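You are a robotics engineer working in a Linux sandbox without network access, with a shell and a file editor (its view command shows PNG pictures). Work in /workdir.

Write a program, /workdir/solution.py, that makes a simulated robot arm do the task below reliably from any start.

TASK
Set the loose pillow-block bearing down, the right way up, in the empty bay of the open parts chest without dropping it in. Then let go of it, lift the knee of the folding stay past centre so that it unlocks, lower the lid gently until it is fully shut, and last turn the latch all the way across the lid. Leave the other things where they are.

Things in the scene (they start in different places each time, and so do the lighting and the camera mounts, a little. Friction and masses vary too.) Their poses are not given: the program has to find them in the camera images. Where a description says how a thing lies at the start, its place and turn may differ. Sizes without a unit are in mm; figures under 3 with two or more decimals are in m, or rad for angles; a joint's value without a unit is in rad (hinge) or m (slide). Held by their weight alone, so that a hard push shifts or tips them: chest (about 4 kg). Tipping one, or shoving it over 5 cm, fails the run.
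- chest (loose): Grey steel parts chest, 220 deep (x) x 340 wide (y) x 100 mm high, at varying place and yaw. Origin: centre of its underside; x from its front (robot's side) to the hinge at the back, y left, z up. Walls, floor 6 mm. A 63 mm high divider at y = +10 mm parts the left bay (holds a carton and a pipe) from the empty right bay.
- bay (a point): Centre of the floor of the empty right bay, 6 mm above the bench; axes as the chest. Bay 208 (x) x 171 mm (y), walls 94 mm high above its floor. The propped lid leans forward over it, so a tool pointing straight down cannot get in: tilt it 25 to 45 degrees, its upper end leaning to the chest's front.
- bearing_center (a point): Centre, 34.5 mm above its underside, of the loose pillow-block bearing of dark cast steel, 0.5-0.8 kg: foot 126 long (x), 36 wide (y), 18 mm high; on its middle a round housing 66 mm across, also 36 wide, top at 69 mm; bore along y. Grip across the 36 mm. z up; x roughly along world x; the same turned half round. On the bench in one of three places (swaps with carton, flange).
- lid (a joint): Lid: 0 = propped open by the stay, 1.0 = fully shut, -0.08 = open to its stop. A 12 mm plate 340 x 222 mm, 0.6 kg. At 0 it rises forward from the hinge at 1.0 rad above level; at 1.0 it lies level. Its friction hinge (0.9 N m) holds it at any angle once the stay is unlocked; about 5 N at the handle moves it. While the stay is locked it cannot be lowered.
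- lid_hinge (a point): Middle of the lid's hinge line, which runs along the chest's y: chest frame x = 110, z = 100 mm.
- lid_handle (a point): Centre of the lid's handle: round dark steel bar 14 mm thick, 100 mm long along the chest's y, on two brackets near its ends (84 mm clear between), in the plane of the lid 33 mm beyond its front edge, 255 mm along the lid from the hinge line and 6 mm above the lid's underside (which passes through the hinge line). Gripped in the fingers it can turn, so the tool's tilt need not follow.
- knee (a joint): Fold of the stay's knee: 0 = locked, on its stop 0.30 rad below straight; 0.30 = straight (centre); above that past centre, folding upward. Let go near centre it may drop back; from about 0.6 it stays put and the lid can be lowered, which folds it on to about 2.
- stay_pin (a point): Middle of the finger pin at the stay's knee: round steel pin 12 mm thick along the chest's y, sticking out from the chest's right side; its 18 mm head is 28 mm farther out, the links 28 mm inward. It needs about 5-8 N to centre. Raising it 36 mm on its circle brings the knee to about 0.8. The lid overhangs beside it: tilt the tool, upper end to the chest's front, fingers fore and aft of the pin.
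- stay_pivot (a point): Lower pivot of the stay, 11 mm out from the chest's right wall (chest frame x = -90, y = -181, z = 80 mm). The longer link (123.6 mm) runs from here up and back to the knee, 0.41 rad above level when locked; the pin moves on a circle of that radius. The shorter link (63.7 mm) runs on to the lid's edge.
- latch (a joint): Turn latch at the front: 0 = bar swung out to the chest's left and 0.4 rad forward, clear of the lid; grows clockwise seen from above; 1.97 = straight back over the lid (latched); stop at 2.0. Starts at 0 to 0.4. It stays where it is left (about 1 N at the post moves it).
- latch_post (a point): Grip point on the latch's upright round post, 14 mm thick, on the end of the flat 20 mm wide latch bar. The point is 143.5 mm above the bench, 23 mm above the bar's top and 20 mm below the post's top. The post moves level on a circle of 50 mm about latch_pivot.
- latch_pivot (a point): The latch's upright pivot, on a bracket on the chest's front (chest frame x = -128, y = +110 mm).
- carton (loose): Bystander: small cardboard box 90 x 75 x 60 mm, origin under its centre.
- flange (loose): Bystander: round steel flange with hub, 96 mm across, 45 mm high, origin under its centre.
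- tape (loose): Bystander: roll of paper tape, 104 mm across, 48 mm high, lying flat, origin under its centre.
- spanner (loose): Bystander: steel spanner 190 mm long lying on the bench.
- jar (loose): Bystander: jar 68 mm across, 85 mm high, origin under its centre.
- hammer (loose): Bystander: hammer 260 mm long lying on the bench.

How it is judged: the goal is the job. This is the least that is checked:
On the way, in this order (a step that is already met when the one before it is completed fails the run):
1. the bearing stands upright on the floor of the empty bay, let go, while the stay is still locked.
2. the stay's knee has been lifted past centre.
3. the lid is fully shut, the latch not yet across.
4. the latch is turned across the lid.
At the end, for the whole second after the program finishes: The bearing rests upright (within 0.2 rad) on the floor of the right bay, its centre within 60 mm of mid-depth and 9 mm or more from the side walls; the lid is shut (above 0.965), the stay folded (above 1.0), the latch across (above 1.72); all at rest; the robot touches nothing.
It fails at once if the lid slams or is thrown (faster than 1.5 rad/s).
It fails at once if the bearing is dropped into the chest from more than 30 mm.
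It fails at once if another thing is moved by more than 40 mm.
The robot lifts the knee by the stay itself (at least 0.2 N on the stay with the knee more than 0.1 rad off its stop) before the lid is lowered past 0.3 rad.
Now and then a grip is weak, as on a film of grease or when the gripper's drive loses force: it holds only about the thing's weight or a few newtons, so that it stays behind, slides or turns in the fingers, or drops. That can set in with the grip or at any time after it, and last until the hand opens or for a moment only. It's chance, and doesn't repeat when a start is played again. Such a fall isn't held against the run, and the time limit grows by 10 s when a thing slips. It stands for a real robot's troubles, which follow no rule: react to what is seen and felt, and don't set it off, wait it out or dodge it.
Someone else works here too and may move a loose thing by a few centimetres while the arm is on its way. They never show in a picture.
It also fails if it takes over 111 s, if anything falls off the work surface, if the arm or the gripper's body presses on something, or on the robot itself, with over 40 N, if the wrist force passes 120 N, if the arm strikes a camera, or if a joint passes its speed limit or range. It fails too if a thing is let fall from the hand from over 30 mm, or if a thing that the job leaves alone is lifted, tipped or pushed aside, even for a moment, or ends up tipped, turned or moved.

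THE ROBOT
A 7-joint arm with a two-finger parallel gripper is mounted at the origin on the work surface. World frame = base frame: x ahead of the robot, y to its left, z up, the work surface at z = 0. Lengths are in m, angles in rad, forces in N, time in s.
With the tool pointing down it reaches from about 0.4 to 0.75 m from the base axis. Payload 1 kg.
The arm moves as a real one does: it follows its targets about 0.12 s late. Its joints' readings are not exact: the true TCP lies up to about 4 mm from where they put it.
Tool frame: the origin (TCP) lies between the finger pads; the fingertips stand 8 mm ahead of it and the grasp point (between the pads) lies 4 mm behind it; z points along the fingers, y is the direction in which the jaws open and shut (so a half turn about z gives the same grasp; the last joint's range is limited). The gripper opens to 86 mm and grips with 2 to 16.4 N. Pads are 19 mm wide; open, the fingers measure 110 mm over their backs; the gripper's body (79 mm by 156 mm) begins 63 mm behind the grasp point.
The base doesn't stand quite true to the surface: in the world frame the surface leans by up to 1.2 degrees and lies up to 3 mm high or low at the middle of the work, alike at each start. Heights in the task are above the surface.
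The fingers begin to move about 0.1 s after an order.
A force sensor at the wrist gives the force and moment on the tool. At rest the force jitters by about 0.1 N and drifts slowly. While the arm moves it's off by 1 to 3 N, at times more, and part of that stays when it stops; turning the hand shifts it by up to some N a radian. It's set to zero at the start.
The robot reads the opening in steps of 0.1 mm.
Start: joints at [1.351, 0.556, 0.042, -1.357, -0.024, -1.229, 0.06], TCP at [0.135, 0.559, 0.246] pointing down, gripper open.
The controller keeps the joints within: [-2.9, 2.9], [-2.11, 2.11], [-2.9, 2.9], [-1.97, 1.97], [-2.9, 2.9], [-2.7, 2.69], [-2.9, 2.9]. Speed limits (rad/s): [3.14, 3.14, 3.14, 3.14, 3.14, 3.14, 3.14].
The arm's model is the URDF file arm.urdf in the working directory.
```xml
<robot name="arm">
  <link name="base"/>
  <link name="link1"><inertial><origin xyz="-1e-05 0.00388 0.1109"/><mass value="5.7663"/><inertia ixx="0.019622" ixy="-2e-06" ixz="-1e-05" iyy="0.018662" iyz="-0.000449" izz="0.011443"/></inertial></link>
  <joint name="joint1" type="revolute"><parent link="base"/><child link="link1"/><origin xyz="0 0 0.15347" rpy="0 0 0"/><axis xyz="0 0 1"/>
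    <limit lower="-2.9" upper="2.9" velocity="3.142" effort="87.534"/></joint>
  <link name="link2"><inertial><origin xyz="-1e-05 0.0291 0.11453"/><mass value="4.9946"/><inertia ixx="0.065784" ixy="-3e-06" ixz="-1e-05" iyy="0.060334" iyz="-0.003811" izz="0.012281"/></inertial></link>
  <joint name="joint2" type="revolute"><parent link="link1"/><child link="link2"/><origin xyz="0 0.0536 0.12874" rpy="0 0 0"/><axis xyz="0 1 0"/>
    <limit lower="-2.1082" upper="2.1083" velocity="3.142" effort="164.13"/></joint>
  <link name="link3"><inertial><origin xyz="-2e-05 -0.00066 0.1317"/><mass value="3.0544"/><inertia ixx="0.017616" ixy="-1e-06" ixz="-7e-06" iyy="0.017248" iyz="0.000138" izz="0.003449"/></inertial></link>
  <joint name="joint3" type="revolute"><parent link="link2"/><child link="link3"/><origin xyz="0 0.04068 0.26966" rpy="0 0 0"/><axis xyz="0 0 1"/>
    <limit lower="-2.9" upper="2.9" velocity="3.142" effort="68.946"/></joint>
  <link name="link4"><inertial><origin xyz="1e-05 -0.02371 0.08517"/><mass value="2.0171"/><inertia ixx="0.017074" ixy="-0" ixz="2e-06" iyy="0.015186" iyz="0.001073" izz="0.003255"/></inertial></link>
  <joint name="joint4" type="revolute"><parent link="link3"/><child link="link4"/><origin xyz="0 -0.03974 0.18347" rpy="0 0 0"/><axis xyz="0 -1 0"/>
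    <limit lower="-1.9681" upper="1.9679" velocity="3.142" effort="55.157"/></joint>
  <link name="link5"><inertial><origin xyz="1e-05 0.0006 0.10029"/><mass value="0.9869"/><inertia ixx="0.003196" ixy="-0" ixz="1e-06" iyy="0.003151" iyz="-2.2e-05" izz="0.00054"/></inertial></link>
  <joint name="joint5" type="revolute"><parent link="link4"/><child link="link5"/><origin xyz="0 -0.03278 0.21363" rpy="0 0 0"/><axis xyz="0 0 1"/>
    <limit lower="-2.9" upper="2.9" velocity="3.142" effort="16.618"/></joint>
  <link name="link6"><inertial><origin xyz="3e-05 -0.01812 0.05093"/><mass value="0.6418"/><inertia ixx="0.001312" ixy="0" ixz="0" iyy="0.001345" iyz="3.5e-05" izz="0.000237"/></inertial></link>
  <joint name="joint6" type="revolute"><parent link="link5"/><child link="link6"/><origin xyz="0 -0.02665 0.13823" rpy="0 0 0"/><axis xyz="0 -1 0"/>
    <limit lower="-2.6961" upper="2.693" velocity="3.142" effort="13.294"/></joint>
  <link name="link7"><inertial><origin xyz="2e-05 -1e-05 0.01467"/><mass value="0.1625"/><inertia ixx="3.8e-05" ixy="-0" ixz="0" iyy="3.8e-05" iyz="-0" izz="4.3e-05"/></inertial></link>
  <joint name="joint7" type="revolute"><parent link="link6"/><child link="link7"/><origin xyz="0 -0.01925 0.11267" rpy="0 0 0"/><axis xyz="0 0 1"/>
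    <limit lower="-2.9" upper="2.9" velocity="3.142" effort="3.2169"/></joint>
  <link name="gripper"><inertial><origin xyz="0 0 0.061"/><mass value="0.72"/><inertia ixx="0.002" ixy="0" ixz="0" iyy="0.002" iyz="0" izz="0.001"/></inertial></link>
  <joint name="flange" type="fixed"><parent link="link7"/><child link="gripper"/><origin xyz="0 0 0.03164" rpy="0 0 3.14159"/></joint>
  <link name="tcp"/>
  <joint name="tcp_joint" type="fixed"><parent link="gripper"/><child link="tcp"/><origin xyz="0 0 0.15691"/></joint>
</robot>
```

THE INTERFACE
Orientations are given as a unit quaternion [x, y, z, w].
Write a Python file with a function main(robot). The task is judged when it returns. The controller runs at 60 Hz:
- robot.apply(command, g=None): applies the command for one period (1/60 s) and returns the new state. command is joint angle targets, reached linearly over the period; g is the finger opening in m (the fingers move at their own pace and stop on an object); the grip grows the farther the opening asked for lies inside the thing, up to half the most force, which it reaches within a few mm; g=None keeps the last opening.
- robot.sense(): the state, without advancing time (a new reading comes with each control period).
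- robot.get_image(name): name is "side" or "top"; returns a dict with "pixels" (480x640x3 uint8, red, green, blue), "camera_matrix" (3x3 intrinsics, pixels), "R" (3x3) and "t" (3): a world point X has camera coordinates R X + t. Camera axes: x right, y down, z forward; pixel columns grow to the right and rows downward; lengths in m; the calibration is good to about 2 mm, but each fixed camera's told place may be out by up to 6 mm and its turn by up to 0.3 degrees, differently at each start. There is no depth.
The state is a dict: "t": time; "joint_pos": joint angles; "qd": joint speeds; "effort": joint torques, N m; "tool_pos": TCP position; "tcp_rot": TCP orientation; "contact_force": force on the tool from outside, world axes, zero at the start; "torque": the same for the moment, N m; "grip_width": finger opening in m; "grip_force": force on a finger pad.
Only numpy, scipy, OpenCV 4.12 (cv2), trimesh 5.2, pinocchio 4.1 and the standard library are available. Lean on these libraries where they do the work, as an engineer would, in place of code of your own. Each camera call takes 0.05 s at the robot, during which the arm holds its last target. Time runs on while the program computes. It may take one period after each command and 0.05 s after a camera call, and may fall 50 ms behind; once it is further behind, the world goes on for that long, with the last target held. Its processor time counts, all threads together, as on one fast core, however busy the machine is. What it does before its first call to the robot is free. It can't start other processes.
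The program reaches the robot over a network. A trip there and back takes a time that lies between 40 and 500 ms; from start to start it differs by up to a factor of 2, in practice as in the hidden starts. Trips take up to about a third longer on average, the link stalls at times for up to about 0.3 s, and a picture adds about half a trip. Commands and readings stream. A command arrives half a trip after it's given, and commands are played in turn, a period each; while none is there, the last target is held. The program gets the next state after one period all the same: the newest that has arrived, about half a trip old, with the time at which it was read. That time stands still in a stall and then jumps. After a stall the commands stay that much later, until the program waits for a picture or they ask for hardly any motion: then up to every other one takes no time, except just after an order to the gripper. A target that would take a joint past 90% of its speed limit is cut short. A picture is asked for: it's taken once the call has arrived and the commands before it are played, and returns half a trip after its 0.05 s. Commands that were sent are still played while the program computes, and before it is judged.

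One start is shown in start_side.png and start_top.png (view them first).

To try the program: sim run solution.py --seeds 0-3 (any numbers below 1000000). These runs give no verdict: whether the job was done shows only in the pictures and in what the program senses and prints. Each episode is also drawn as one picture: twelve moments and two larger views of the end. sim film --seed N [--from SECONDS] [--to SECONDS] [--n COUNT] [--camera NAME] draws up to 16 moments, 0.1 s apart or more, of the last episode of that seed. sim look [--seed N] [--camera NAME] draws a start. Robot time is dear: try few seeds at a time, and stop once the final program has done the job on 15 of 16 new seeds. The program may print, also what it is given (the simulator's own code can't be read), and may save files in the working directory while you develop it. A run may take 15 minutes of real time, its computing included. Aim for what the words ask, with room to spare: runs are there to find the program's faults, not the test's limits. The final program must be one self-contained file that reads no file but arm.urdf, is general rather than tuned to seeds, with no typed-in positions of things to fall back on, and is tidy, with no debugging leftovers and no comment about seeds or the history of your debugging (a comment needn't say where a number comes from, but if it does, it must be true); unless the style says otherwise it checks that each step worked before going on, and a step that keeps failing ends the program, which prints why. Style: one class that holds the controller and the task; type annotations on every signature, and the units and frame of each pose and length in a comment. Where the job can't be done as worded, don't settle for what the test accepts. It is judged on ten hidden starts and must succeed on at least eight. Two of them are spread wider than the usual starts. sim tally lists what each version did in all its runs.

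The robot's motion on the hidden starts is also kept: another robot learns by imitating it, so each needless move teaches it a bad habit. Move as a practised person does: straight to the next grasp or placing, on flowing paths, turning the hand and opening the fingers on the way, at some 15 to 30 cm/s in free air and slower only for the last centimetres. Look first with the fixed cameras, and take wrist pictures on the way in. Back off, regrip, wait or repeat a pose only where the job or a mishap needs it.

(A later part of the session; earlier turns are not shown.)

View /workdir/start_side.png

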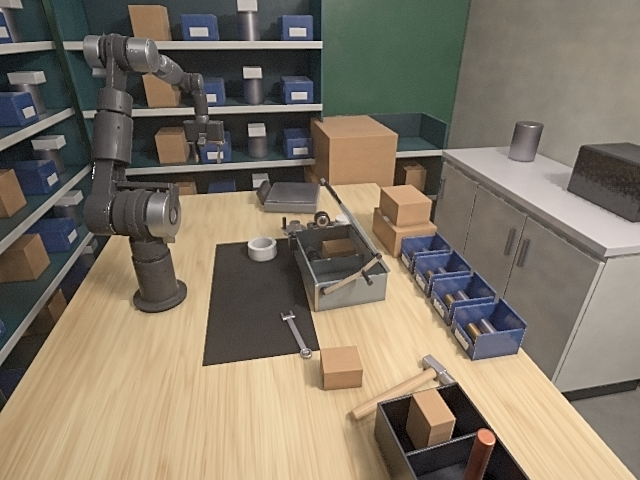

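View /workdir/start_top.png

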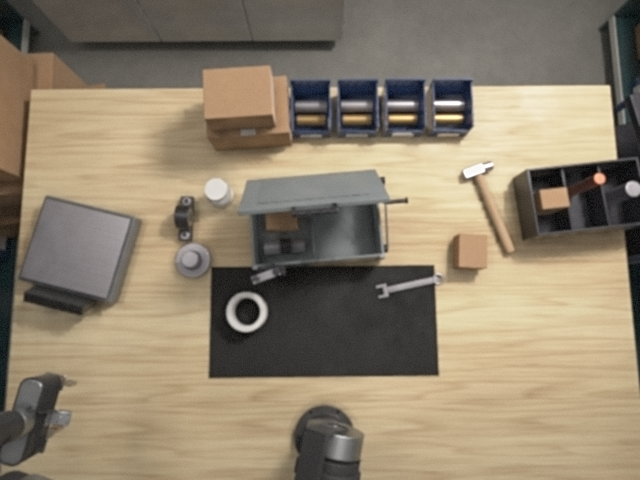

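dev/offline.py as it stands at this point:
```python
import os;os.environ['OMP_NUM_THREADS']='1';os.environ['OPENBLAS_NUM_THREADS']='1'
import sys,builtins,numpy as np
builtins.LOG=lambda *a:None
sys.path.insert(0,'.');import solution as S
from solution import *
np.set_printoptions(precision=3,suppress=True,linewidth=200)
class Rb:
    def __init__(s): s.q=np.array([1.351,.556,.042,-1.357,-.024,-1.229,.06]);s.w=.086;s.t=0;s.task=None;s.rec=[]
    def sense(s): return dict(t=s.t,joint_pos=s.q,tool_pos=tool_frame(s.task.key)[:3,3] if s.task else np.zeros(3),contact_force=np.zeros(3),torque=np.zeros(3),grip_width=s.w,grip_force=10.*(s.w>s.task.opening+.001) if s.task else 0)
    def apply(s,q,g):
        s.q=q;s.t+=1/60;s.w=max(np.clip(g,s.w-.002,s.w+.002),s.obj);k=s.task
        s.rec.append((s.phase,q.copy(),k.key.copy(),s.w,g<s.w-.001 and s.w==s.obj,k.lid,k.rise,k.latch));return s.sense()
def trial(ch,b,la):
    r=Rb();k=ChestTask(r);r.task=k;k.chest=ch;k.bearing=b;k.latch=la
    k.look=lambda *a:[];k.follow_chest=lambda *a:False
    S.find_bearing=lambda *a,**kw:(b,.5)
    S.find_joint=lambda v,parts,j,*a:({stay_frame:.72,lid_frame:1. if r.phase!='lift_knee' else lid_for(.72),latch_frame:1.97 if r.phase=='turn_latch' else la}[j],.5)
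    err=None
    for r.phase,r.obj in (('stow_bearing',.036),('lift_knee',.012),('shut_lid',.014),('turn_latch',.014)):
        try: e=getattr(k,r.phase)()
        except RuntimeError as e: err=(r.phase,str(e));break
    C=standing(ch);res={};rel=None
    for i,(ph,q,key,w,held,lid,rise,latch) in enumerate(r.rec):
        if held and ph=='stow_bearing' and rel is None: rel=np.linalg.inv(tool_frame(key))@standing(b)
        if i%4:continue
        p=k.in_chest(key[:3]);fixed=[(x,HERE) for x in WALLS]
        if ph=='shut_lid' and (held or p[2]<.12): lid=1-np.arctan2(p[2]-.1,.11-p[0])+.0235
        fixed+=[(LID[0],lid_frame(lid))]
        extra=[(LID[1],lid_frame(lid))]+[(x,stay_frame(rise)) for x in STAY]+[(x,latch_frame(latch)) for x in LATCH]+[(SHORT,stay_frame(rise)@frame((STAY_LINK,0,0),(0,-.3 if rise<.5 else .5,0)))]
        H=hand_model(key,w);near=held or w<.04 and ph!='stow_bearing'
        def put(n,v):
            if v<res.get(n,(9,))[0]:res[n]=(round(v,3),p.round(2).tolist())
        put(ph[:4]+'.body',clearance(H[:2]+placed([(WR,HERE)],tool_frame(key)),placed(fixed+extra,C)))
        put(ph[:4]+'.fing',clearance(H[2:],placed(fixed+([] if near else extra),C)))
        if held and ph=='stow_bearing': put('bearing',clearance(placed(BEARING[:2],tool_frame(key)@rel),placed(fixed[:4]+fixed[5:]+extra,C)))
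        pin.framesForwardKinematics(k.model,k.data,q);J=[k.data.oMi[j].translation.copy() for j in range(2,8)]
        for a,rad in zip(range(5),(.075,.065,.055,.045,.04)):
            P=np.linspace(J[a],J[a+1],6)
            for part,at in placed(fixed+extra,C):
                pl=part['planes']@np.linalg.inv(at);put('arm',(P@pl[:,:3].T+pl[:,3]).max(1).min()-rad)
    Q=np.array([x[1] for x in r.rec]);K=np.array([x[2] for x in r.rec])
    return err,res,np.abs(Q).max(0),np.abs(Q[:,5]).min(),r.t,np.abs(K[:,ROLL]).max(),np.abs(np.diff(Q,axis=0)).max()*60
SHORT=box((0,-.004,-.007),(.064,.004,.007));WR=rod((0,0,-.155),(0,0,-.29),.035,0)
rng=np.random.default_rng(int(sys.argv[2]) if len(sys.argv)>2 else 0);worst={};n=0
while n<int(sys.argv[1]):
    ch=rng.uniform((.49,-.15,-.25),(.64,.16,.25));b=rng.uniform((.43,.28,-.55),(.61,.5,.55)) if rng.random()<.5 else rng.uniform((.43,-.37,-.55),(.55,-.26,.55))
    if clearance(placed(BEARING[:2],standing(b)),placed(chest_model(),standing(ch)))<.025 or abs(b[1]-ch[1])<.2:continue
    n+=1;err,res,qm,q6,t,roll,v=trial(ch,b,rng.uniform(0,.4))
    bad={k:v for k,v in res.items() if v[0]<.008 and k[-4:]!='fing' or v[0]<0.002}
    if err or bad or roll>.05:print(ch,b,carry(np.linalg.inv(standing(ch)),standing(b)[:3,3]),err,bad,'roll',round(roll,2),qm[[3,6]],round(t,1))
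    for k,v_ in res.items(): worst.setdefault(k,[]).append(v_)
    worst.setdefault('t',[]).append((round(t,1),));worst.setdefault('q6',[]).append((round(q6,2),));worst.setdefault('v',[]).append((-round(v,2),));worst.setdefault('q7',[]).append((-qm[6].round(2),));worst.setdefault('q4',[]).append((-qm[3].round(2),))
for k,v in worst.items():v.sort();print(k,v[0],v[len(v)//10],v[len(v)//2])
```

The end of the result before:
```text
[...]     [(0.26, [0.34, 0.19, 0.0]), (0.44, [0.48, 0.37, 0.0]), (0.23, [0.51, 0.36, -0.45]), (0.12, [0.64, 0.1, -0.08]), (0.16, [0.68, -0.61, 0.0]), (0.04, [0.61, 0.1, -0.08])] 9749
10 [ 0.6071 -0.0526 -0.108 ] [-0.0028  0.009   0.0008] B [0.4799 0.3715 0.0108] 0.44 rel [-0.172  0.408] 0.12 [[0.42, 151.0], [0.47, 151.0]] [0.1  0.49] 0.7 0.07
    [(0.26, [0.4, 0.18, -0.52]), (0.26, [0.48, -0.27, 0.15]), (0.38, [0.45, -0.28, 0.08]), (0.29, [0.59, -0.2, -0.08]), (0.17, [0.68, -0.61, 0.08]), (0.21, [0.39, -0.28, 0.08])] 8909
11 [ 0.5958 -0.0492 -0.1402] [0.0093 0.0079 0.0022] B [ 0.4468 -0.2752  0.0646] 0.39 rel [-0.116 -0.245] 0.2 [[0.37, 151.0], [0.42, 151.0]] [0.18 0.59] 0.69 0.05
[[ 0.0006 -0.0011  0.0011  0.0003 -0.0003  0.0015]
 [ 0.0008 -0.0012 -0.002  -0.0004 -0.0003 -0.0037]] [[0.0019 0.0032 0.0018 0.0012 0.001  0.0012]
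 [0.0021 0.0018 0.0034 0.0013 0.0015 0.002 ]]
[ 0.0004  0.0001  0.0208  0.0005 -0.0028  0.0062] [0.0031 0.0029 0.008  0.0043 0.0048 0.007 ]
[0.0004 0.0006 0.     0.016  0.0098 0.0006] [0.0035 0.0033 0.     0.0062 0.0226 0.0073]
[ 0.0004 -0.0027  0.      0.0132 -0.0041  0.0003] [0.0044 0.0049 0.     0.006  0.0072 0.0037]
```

```bash
cd /workdir; python - <<'E'
s=open('dev/offline.py').read()
s=s.replace("class Rb:",'''def dist(P,part,at):
    pl=part['planes']@np.linalg.inv(at);d=P@pl[:,:3].T+pl[:,3];m=d.max(1)
    return (np.where(m>0,np.linalg.norm(d.clip(0),axis=1),m) if len(pl)==6 else m).min()
def clearance(a,b):
    return float(min(dist(np.vstack([carry(at,p['points']) for p,at in one]),*o) for one,other in ((a,b),(b,a)) for o in other))
class Rb:''')
s=s.replace("pl=part['planes']@np.linalg.inv(at);put('arm',(P@pl[:,:3].T+pl[:,3]).max(1).min()-rad)","put('arm%d'%a,dist(P,part,at)-rad)")
s=s.replace("    C=standing(ch);res","    if not r.rec: return err,{},np.zeros(7),1,0,0,0\n    C=standing(ch);res")
open('dev/offline.py','w').write(s)
E
time python dev/offline.py 100 | sed 's/np.float64//g'
```

```text
[ 0.63  -0.039  0.036] [ 0.537  0.354 -0.119] [-0.079  0.397  0.   ] None {'arm4': ((0.007), [0.02, -0.06, 0.09])} roll 0.01 [1.613 2.149] 24.9
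[ 0.524  0.043 -0.208] [ 0.524 -0.344  0.414] [ 0.08  -0.378 -0.   ] None {'lift.body': (0.004, [-0.07, -0.17, 0.19])} roll 0.01 [1.955 2.565] 27.6
[ 0.54  -0.103 -0.025] [ 0.458 -0.364 -0.105] [-0.076 -0.263 -0.   ] None {'arm4': ((0.007), [0.02, -0.06, 0.1])} roll 0.12 [1.799 2.041] 26.4
[ 0.504  0.03  -0.101] [ 0.454 -0.266 -0.148] [-0.02 -0.3   0.  ] ('stow_bearing', 'the arm cannot reach [ 0.375 -0.051  0.26 ]') {} roll 0 [0. 0.] 0
[ 0.632 -0.007  0.129] [ 0.525  0.453 -0.094] [-0.047  0.47   0.   ] None {'arm4': ((0.007), [0.02, -0.06, 0.1])} roll 0.01 [1.556 2.096] 25.1
[ 0.582 -0.141  0.11 ] [0.566 0.393 0.472] [0.043 0.533 0.   ] None {'arm4': ((0.007), [0.02, -0.06, 0.1])} roll 0.01 [1.728 1.821] 25.9
[ 0.616 -0.129 -0.078] [ 0.604  0.404 -0.265] [-0.054  0.53   0.   ] None {'arm4': ((0.007), [0.02, -0.06, 0.09])} roll 0.01 [1.57  2.108] 25.8
[ 0.533 -0.022  0.159] [ 0.545 -0.329  0.058] [-0.037 -0.305  0.   ] None {'arm4': ((0.007), [0.02, -0.06, 0.1])} roll 0.01 [1.838 2.001] 26.3
[ 0.614 -0.147 -0.067] [0.547 0.34  0.223] [-0.1    0.482  0.   ] None {'arm4': ((0.007), [0.01, -0.06, 0.1])} roll 0.01 [1.662 2.062] 25.4
[ 0.509  0.118 -0.22 ] [0.507 0.388 0.524] [-0.06   0.263  0.   ] None {'lift.body': (-0.002, [-0.07, -0.17, 0.19]), 'shut.body': (0.0, [-0.0, -0.21, 0.18])} roll 0.24 [1.909 2.737] 24.6
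[ 0.536 -0.066  0.182] [ 0.491 -0.332  0.544] [-0.092 -0.253  0.   ] None {'arm4': ((0.007), [0.02, -0.06, 0.09])} roll 0.01 [1.852 2.15 ] 26.3
[0.517 0.123 0.156] [ 0.545 -0.268  0.273] [-0.034 -0.391 -0.   ] None {'arm4': ((0.007), [0.02, -0.06, 0.09])} roll 0.01 [1.856 2.323] 26.5
[0.491 0.09  0.239] [ 0.468 -0.349  0.19 ] [-0.126 -0.421 -0.   ] None {'arm4': ((0.007), [0.02, -0.06, 0.09])} roll 0.01 [1.912 2.177] 27.0
[0.577 0.037 0.231] [ 0.52   0.444 -0.355] [0.038 0.409 0.   ] None {'arm4': ((0.007), [0.02, -0.06, 0.1])} roll 0.01 [1.715 2.039] 25.3
[ 0.499  0.075 -0.206] [0.587 0.384 0.454] [0.023 0.32  0.   ] None {'arm4': ((0.006), [-0.01, -0.06, 0.14]), 'lift.body': (-0.002, [-0.07, -0.17, 0.19]), 'shut.body': (0.001, [-0.0, -0.21, 0.18])} roll 0.01 [1.912 2.634] 25.1
[ 0.591 -0.051  0.105] [ 0.521  0.454 -0.448] [-0.016  0.51   0.   ] None {'arm4': ((0.007), [0.01, -0.06, 0.1])} roll 0.01 [1.675 2.013] 25.8
[ 0.507 -0.024 -0.25 ] [ 0.532 -0.355  0.224] [ 0.106 -0.314 -0.   ] ('stow_bearing', 'the arm cannot reach [ 0.371 -0.07   0.26 ]') {} roll 0 [0. 0.] 0
[ 0.501 -0.002 -0.036] [0.536 0.307 0.477] [ 0.023  0.31  -0.   ] None {'arm4': ((0.006), [0.01, -0.06, 0.1])} roll 0.01 [1.885 2.279] 25.0
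[ 0.509  0.075 -0.11 ] [ 0.585  0.404 -0.017] [ 0.04   0.335 -0.   ] None {'arm4': ((0.007), [0.01, -0.06, 0.1]), 'lift.body': (0.003, [-0.07, -0.17, 0.19])} roll 0.01 [1.881 2.526] 24.7
[ 0.503  0.066 -0.086] [ 0.551  0.36  -0.187] [0.023 0.297 0.   ] None {'arm4': ((0.006), [0.01, -0.06, 0.1]), 'lift.body': (0.004, [-0.07, -0.18, 0.19])} roll 0.01 [1.896 2.482] 24.5
[ 0.52   0.009 -0.238] [0.589 0.454 0.063] [-0.038  0.449  0.   ] None {'arm4': ((0.007), [0.02, -0.06, 0.09]), 'lift.body': (0.004, [-0.07, -0.17, 0.19])} roll 0.01 [1.879 2.525] 25.3
[ 0.527  0.028 -0.053] [ 0.541 -0.353  0.099] [ 0.034 -0.38  -0.   ] None {'arm4': ((0.007), [0.02, -0.06, 0.09])} roll 0.01 [1.878 2.358] 26.9
[ 0.51  -0.053  0.108] [ 0.471 -0.344  0.354] [-0.071 -0.285 -0.   ] None {'arm4': ((0.007), [0.02, -0.06, 0.09])} roll 0.01 [1.875 2.078] 26.3
[ 0.558 -0.028 -0.134] [ 0.507 -0.29  -0.459] [-0.015 -0.267 -0.   ] None {'arm4': ((0.007), [0.02, -0.06, 0.1])} roll 0.36 [1.84  2.336] 26.3
[ 0.549 -0.005  0.162] [ 0.53  -0.287  0.21 ] [-0.063 -0.275  0.   ] None {'arm4': ((0.007), [0.02, -0.06, 0.09])} roll 0.01 [1.799 2.032] 26.0
[ 0.613 -0.094  0.124] [ 0.507  0.367 -0.328] [-0.049  0.471  0.   ] None {'arm4': ((0.007), [0.01, -0.06, 0.1])} roll 0.01 [1.633 1.919] 25.3
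[0.57  0.058 0.13 ] [0.542 0.371 0.126] [0.013 0.314 0.   ] None {'arm4': ((0.007), [0.02, -0.06, 0.09])} roll 0.01 [1.762 2.206] 24.6
[0.578 0.077 0.01 ] [0.482 0.33  0.215] [-0.094  0.254  0.   ] None {} roll 0.24 [1.782 2.39 ] 24.3
[0.513 0.071 0.172] [ 0.474 -0.307  0.07 ] [-0.103 -0.365 -0.   ] None {'arm4': ((0.007), [0.02, -0.06, 0.09])} roll 0.01 [1.871 2.197] 26.4
[ 0.548 -0.099  0.188] [ 0.436 -0.348  0.15 ] [-0.157 -0.224  0.   ] None {'arm4': ((0.007), [0.02, -0.06, 0.09])} roll 0.01 [1.868 2.038] 26.5
[ 0.581 -0.091 -0.191] [ 0.528 -0.346 -0.467] [-0.004 -0.261  0.   ] None {} roll 0.36 [1.747 2.289] 26.5
[0.544 0.029 0.014] [0.545 0.429 0.064] [0.006 0.4   0.   ] None {'arm4': ((0.007), [0.02, -0.06, 0.1])} roll 0.01 [1.846 2.281] 25.0
[ 0.492 -0.    -0.159] [ 0.538 -0.264  0.114] [ 0.087 -0.253 -0.   ] ('stow_bearing', 'the arm cannot reach [ 0.366 -0.027  0.26 ]') {} roll 0 [0. 0.] 0
[0.598 0.    0.25 ] [ 0.53  -0.341 -0.382] [-0.15  -0.314  0.   ] None {'arm4': ((0.007), [0.02, -0.06, 0.1])} roll 0.01 [1.705 1.944] 26.8
[ 0.551 -0.055 -0.134] [ 0.462 -0.275 -0.252] [-0.059 -0.23  -0.   ] None {'arm4': ((0.007), [0.01, -0.06, 0.1])} roll 0.36 [1.838 2.278] 26.1
[0.575 0.045 0.198] [ 0.457  0.307 -0.466] [-0.064  0.28   0.   ] None {'arm4': ((0.007), [0.01, -0.06, 0.1])} roll 0.01 [1.721 2.097] 24.9
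[ 0.515  0.1   -0.239] [ 0.515  0.328 -0.159] [-0.053  0.221  0.   ] None {'stow.body': (0.006, [-0.05, 0.22, 0.05]), 'lift.body': (-0.0, [-0.07, -0.17, 0.19]), 'shut.body': (0.002, [-0.01, -0.21, 0.18])} roll 0.12 [1.896 2.719] 24.4
[0.577 0.078 0.148] [ 0.446 -0.361 -0.195] [-0.195 -0.415 -0.   ] None {'arm4': ((0.007), [0.02, -0.06, 0.09])} roll 0.01 [1.78  2.227] 27.1
[ 0.507  0.057 -0.247] [ 0.506  0.363 -0.419] [-0.076  0.296 -0.   ] None {'arm4': ((0.007), [0.01, -0.06, 0.1]), 'lift.body': (-0.001, [-0.07, -0.17, 0.19]), 'shut.body': (0.002, [-0.01, -0.21, 0.18])} roll 0.01 [1.899 2.639] 24.6
[ 0.584 -0.033  0.104] [0.456 0.445 0.186] [-0.077  0.488  0.   ] None {'arm4': ((0.007), [0.01, -0.06, 0.1])} roll 0.01 [1.698 2.049] 25.1
[0.511 0.056 0.125] [0.554 0.358 0.457] [0.081 0.295 0.   ] None {'arm4': ((0.007), [0.01, -0.06, 0.1])} roll 0.01 [1.876 2.22 ] 24.8
[ 0.531  0.141 -0.237] [0.474 0.441 0.029] [-0.127  0.278  0.   ] None {'lift.body': (0.002, [-0.07, -0.17, 0.19]), 'shut.body': (0.006, [-0.01, -0.21, 0.18])} roll 0.01 [1.889 2.801] 24.4
[ 0.523  0.085 -0.191] [0.575 0.379 0.414] [-0.005  0.299  0.   ] None {'lift.body': (0.003, [-0.07, -0.17, 0.19])} roll 0.01 [1.883 2.633] 24.8
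[ 0.608 -0.092 -0.092] [0.519 0.384 0.355] [-0.133  0.466  0.   ] None {'arm4': ((0.007), [0.02, -0.06, 0.09])} roll 0.01 [1.642 2.187] 25.4
[ 0.618  0.126 -0.212] [0.483 0.368 0.517] [-0.183  0.209  0.   ] None {} roll 0.36 [1.787 2.772] 25.0
[ 0.634 -0.008  0.225] [0.442 0.286 0.183] [-0.122  0.329  0.   ] None {'arm4': ((0.007), [0.01, -0.06, 0.1])} roll 0.01 [1.937 1.977] 24.8
[ 0.588 -0.065  0.128] [0.607 0.374 0.371] [0.075 0.433 0.   ] None {'arm4': ((0.007), [0.02, -0.06, 0.1])} roll 0.01 [1.701 1.956] 25.6
[ 0.598 -0.026 -0.   ] [0.597 0.324 0.068] [-0.001  0.35   0.   ] None {'arm4': ((0.007), [0.01, -0.06, 0.1])} roll 0.01 [1.69  2.197] 25.0
[ 0.619 -0.005  0.165] [ 0.545 -0.291  0.453] [-0.12 -0.27 -0.  ] None {'arm4': ((0.007), [0.02, -0.06, 0.09])} roll 0.01 [1.65  2.047] 26.3
[ 0.61  -0.112 -0.188] [ 0.463 -0.328 -0.359] [-0.105 -0.239 -0.   ] None {} roll 0.12 [1.758 2.269] 26.4
[ 0.618 -0.109  0.008] [0.572 0.382 0.254] [-0.042  0.491 -0.   ] None {'arm4': ((0.007), [0.01, -0.06, 0.1])} roll 0.01 [1.576 2.04 ] 25.5
[ 0.637 -0.02   0.244] [ 0.463  0.452 -0.251] [-0.055  0.5   -0.   ] None {'arm4': ((0.007), [0.01, -0.06, 0.1])} roll 0.01 [1.584 1.931] 25.5
[ 0.587 -0.088 -0.233] [ 0.528 -0.356  0.383] [ 0.005 -0.275  0.   ] None {'bearing': (0.004, [-0.03, -0.27, 0.15])} roll 0.01 [1.746 2.348] 27.0
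[0.527 0.09  0.129] [ 0.446 -0.288 -0.033] [-0.128 -0.364 -0.   ] None {'arm4': ((0.007), [0.02, -0.06, 0.09])} roll 0.01 [1.88  2.281] 26.6
[0.503 0.133 0.137] [ 0.483  0.411 -0.159] [0.018 0.278 0.   ] None {'arm4': ((0.007), [0.02, -0.06, 0.09])} roll 0.01 [1.871 2.373] 24.3
[ 0.579 -0.086  0.055] [ 0.45   0.315 -0.161] [-0.106  0.408  0.   ] None {'arm4': ((0.007), [0.02, -0.06, 0.09])} roll 0.01 [1.793 1.998] 25.0
[ 0.547 -0.049  0.035] [ 0.452 -0.318  0.541] [-0.105 -0.266 -0.   ] None {'arm4': ((0.007), [0.02, -0.06, 0.1])} roll 0.01 [1.803 2.253] 26.7
[ 0.546 -0.046 -0.047] [ 0.483 -0.273  0.083] [-0.052 -0.229 -0.   ] None {'arm4': ((0.007), [0.01, -0.06, 0.1]), 'bearing': (0.003, [-0.05, -0.23, 0.18])} roll 0.36 [1.83  2.192] 26.1
[0.551 0.104 0.198] [0.436 0.32  0.3  ] [-0.07   0.234  0.   ] None {'arm4': ((0.007), [0.02, -0.06, 0.1])} roll 0.24 [1.813 2.224] 24.3
[ 0.575 -0.091  0.133] [ 0.529  0.345 -0.048] [0.012 0.437 0.   ] None {'arm4': ((0.007), [0.02, -0.06, 0.09])} roll 0.01 [1.75 1.89] 25.3
[ 0.605 -0.049  0.178] [0.544 0.346 0.141] [0.01 0.4  0.  ] None {'arm4': ((0.007), [0.02, -0.06, 0.1])} roll 0.01 [1.661 1.936] 25.1
[ 0.521  0.044 -0.002] [0.59  0.474 0.055] [0.067 0.43  0.   ] None {'arm4': ((0.007), [0.02, -0.06, 0.09])} roll 0.01 [1.869 2.335] 25.2
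[0.558 0.098 0.167] [ 0.459 -0.367  0.174] [-0.175 -0.443  0.   ] None {'arm4': ((0.007), [0.02, -0.06, 0.09])} roll 0.01 [1.792 2.247] 27.3
stow.body (0.006, [-0.05, 0.22, 0.05]) (0.016, [-0.07, 0.23, 0.05]) (0.018, [0.01, -0.06, 0.1])
stow.fing (0.005, [-0.05, 0.22, 0.05]) (0.034, [0.02, -0.06, 0.05]) (0.034, [0.02, -0.06, 0.05])
arm0 ((0.119), [0.02, -0.21, 0.13]) ((0.131), [0.02, -0.21, 0.13]) ((0.162), [0.02, -0.21, 0.13])
arm1 ((0.106), [0.02, -0.21, 0.13]) ((0.135), [0.02, -0.21, 0.13]) ((0.164), [0.03, -0.34, 0.05])
arm2 ((0.038), [0.02, -0.06, 0.06]) ((0.055), [0.02, -0.06, 0.06]) ((0.08), [0.02, -0.06, 0.06])
arm3 ((0.018), [0.02, -0.06, 0.06]) ((0.018), [0.02, -0.06, 0.06]) ((0.019), [0.02, -0.06, 0.06])
arm4 ((0.006), [-0.01, -0.06, 0.14]) ((0.007), [0.01, -0.06, 0.1]) ((0.007), [0.02, -0.06, 0.1])
bearing (0.003, [-0.05, -0.23, 0.18]) (0.015, [-0.04, -0.27, 0.21]) (0.023, [0.02, -0.06, 0.05])
lift.body (-0.002, [-0.07, -0.17, 0.19]) (0.004, [-0.07, -0.17, 0.19]) (0.015, [-0.07, -0.17, 0.19])
lift.fing (0.013, [0.02, -0.21, 0.13]) (0.013, [0.02, -0.21, 0.13]) (0.013, [0.02, -0.21, 0.14])
shut.body (0.0, [-0.0, -0.21, 0.18]) (0.009, [-0.01, -0.21, 0.18]) (0.009, [-0.01, -0.21, 0.18])
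shut.fing (0.01, [-0.11, 0.0, 0.23]) (0.01, [-0.11, 0.0, 0.23]) (0.01, [-0.11, 0.0, 0.23])
turn.body (0.046, [-0.15, -0.0, 0.1]) (0.047, [-0.15, 0.16, 0.15]) (0.047, [-0.14, 0.16, 0.15])
turn.fing (0.007, [-0.15, -0.0, 0.1]) (0.008, [-0.15, 0.0, 0.1]) (0.008, [-0.15, -0.0, 0.1])
t (0,) (24.5,) (25.6,)
q6 ((0.36),) ((0.5),) ((0.7),)
v ((-1.97),) ((-1.85),) ((-1.37),)
q7 ((-2.8),) ((-2.63),) ((-2.32),)
q4 ((-1.95),) ((-1.9),) ((-1.8),)

real	4m18.252s
user	4m17.703s
sys	0m0.167s
```

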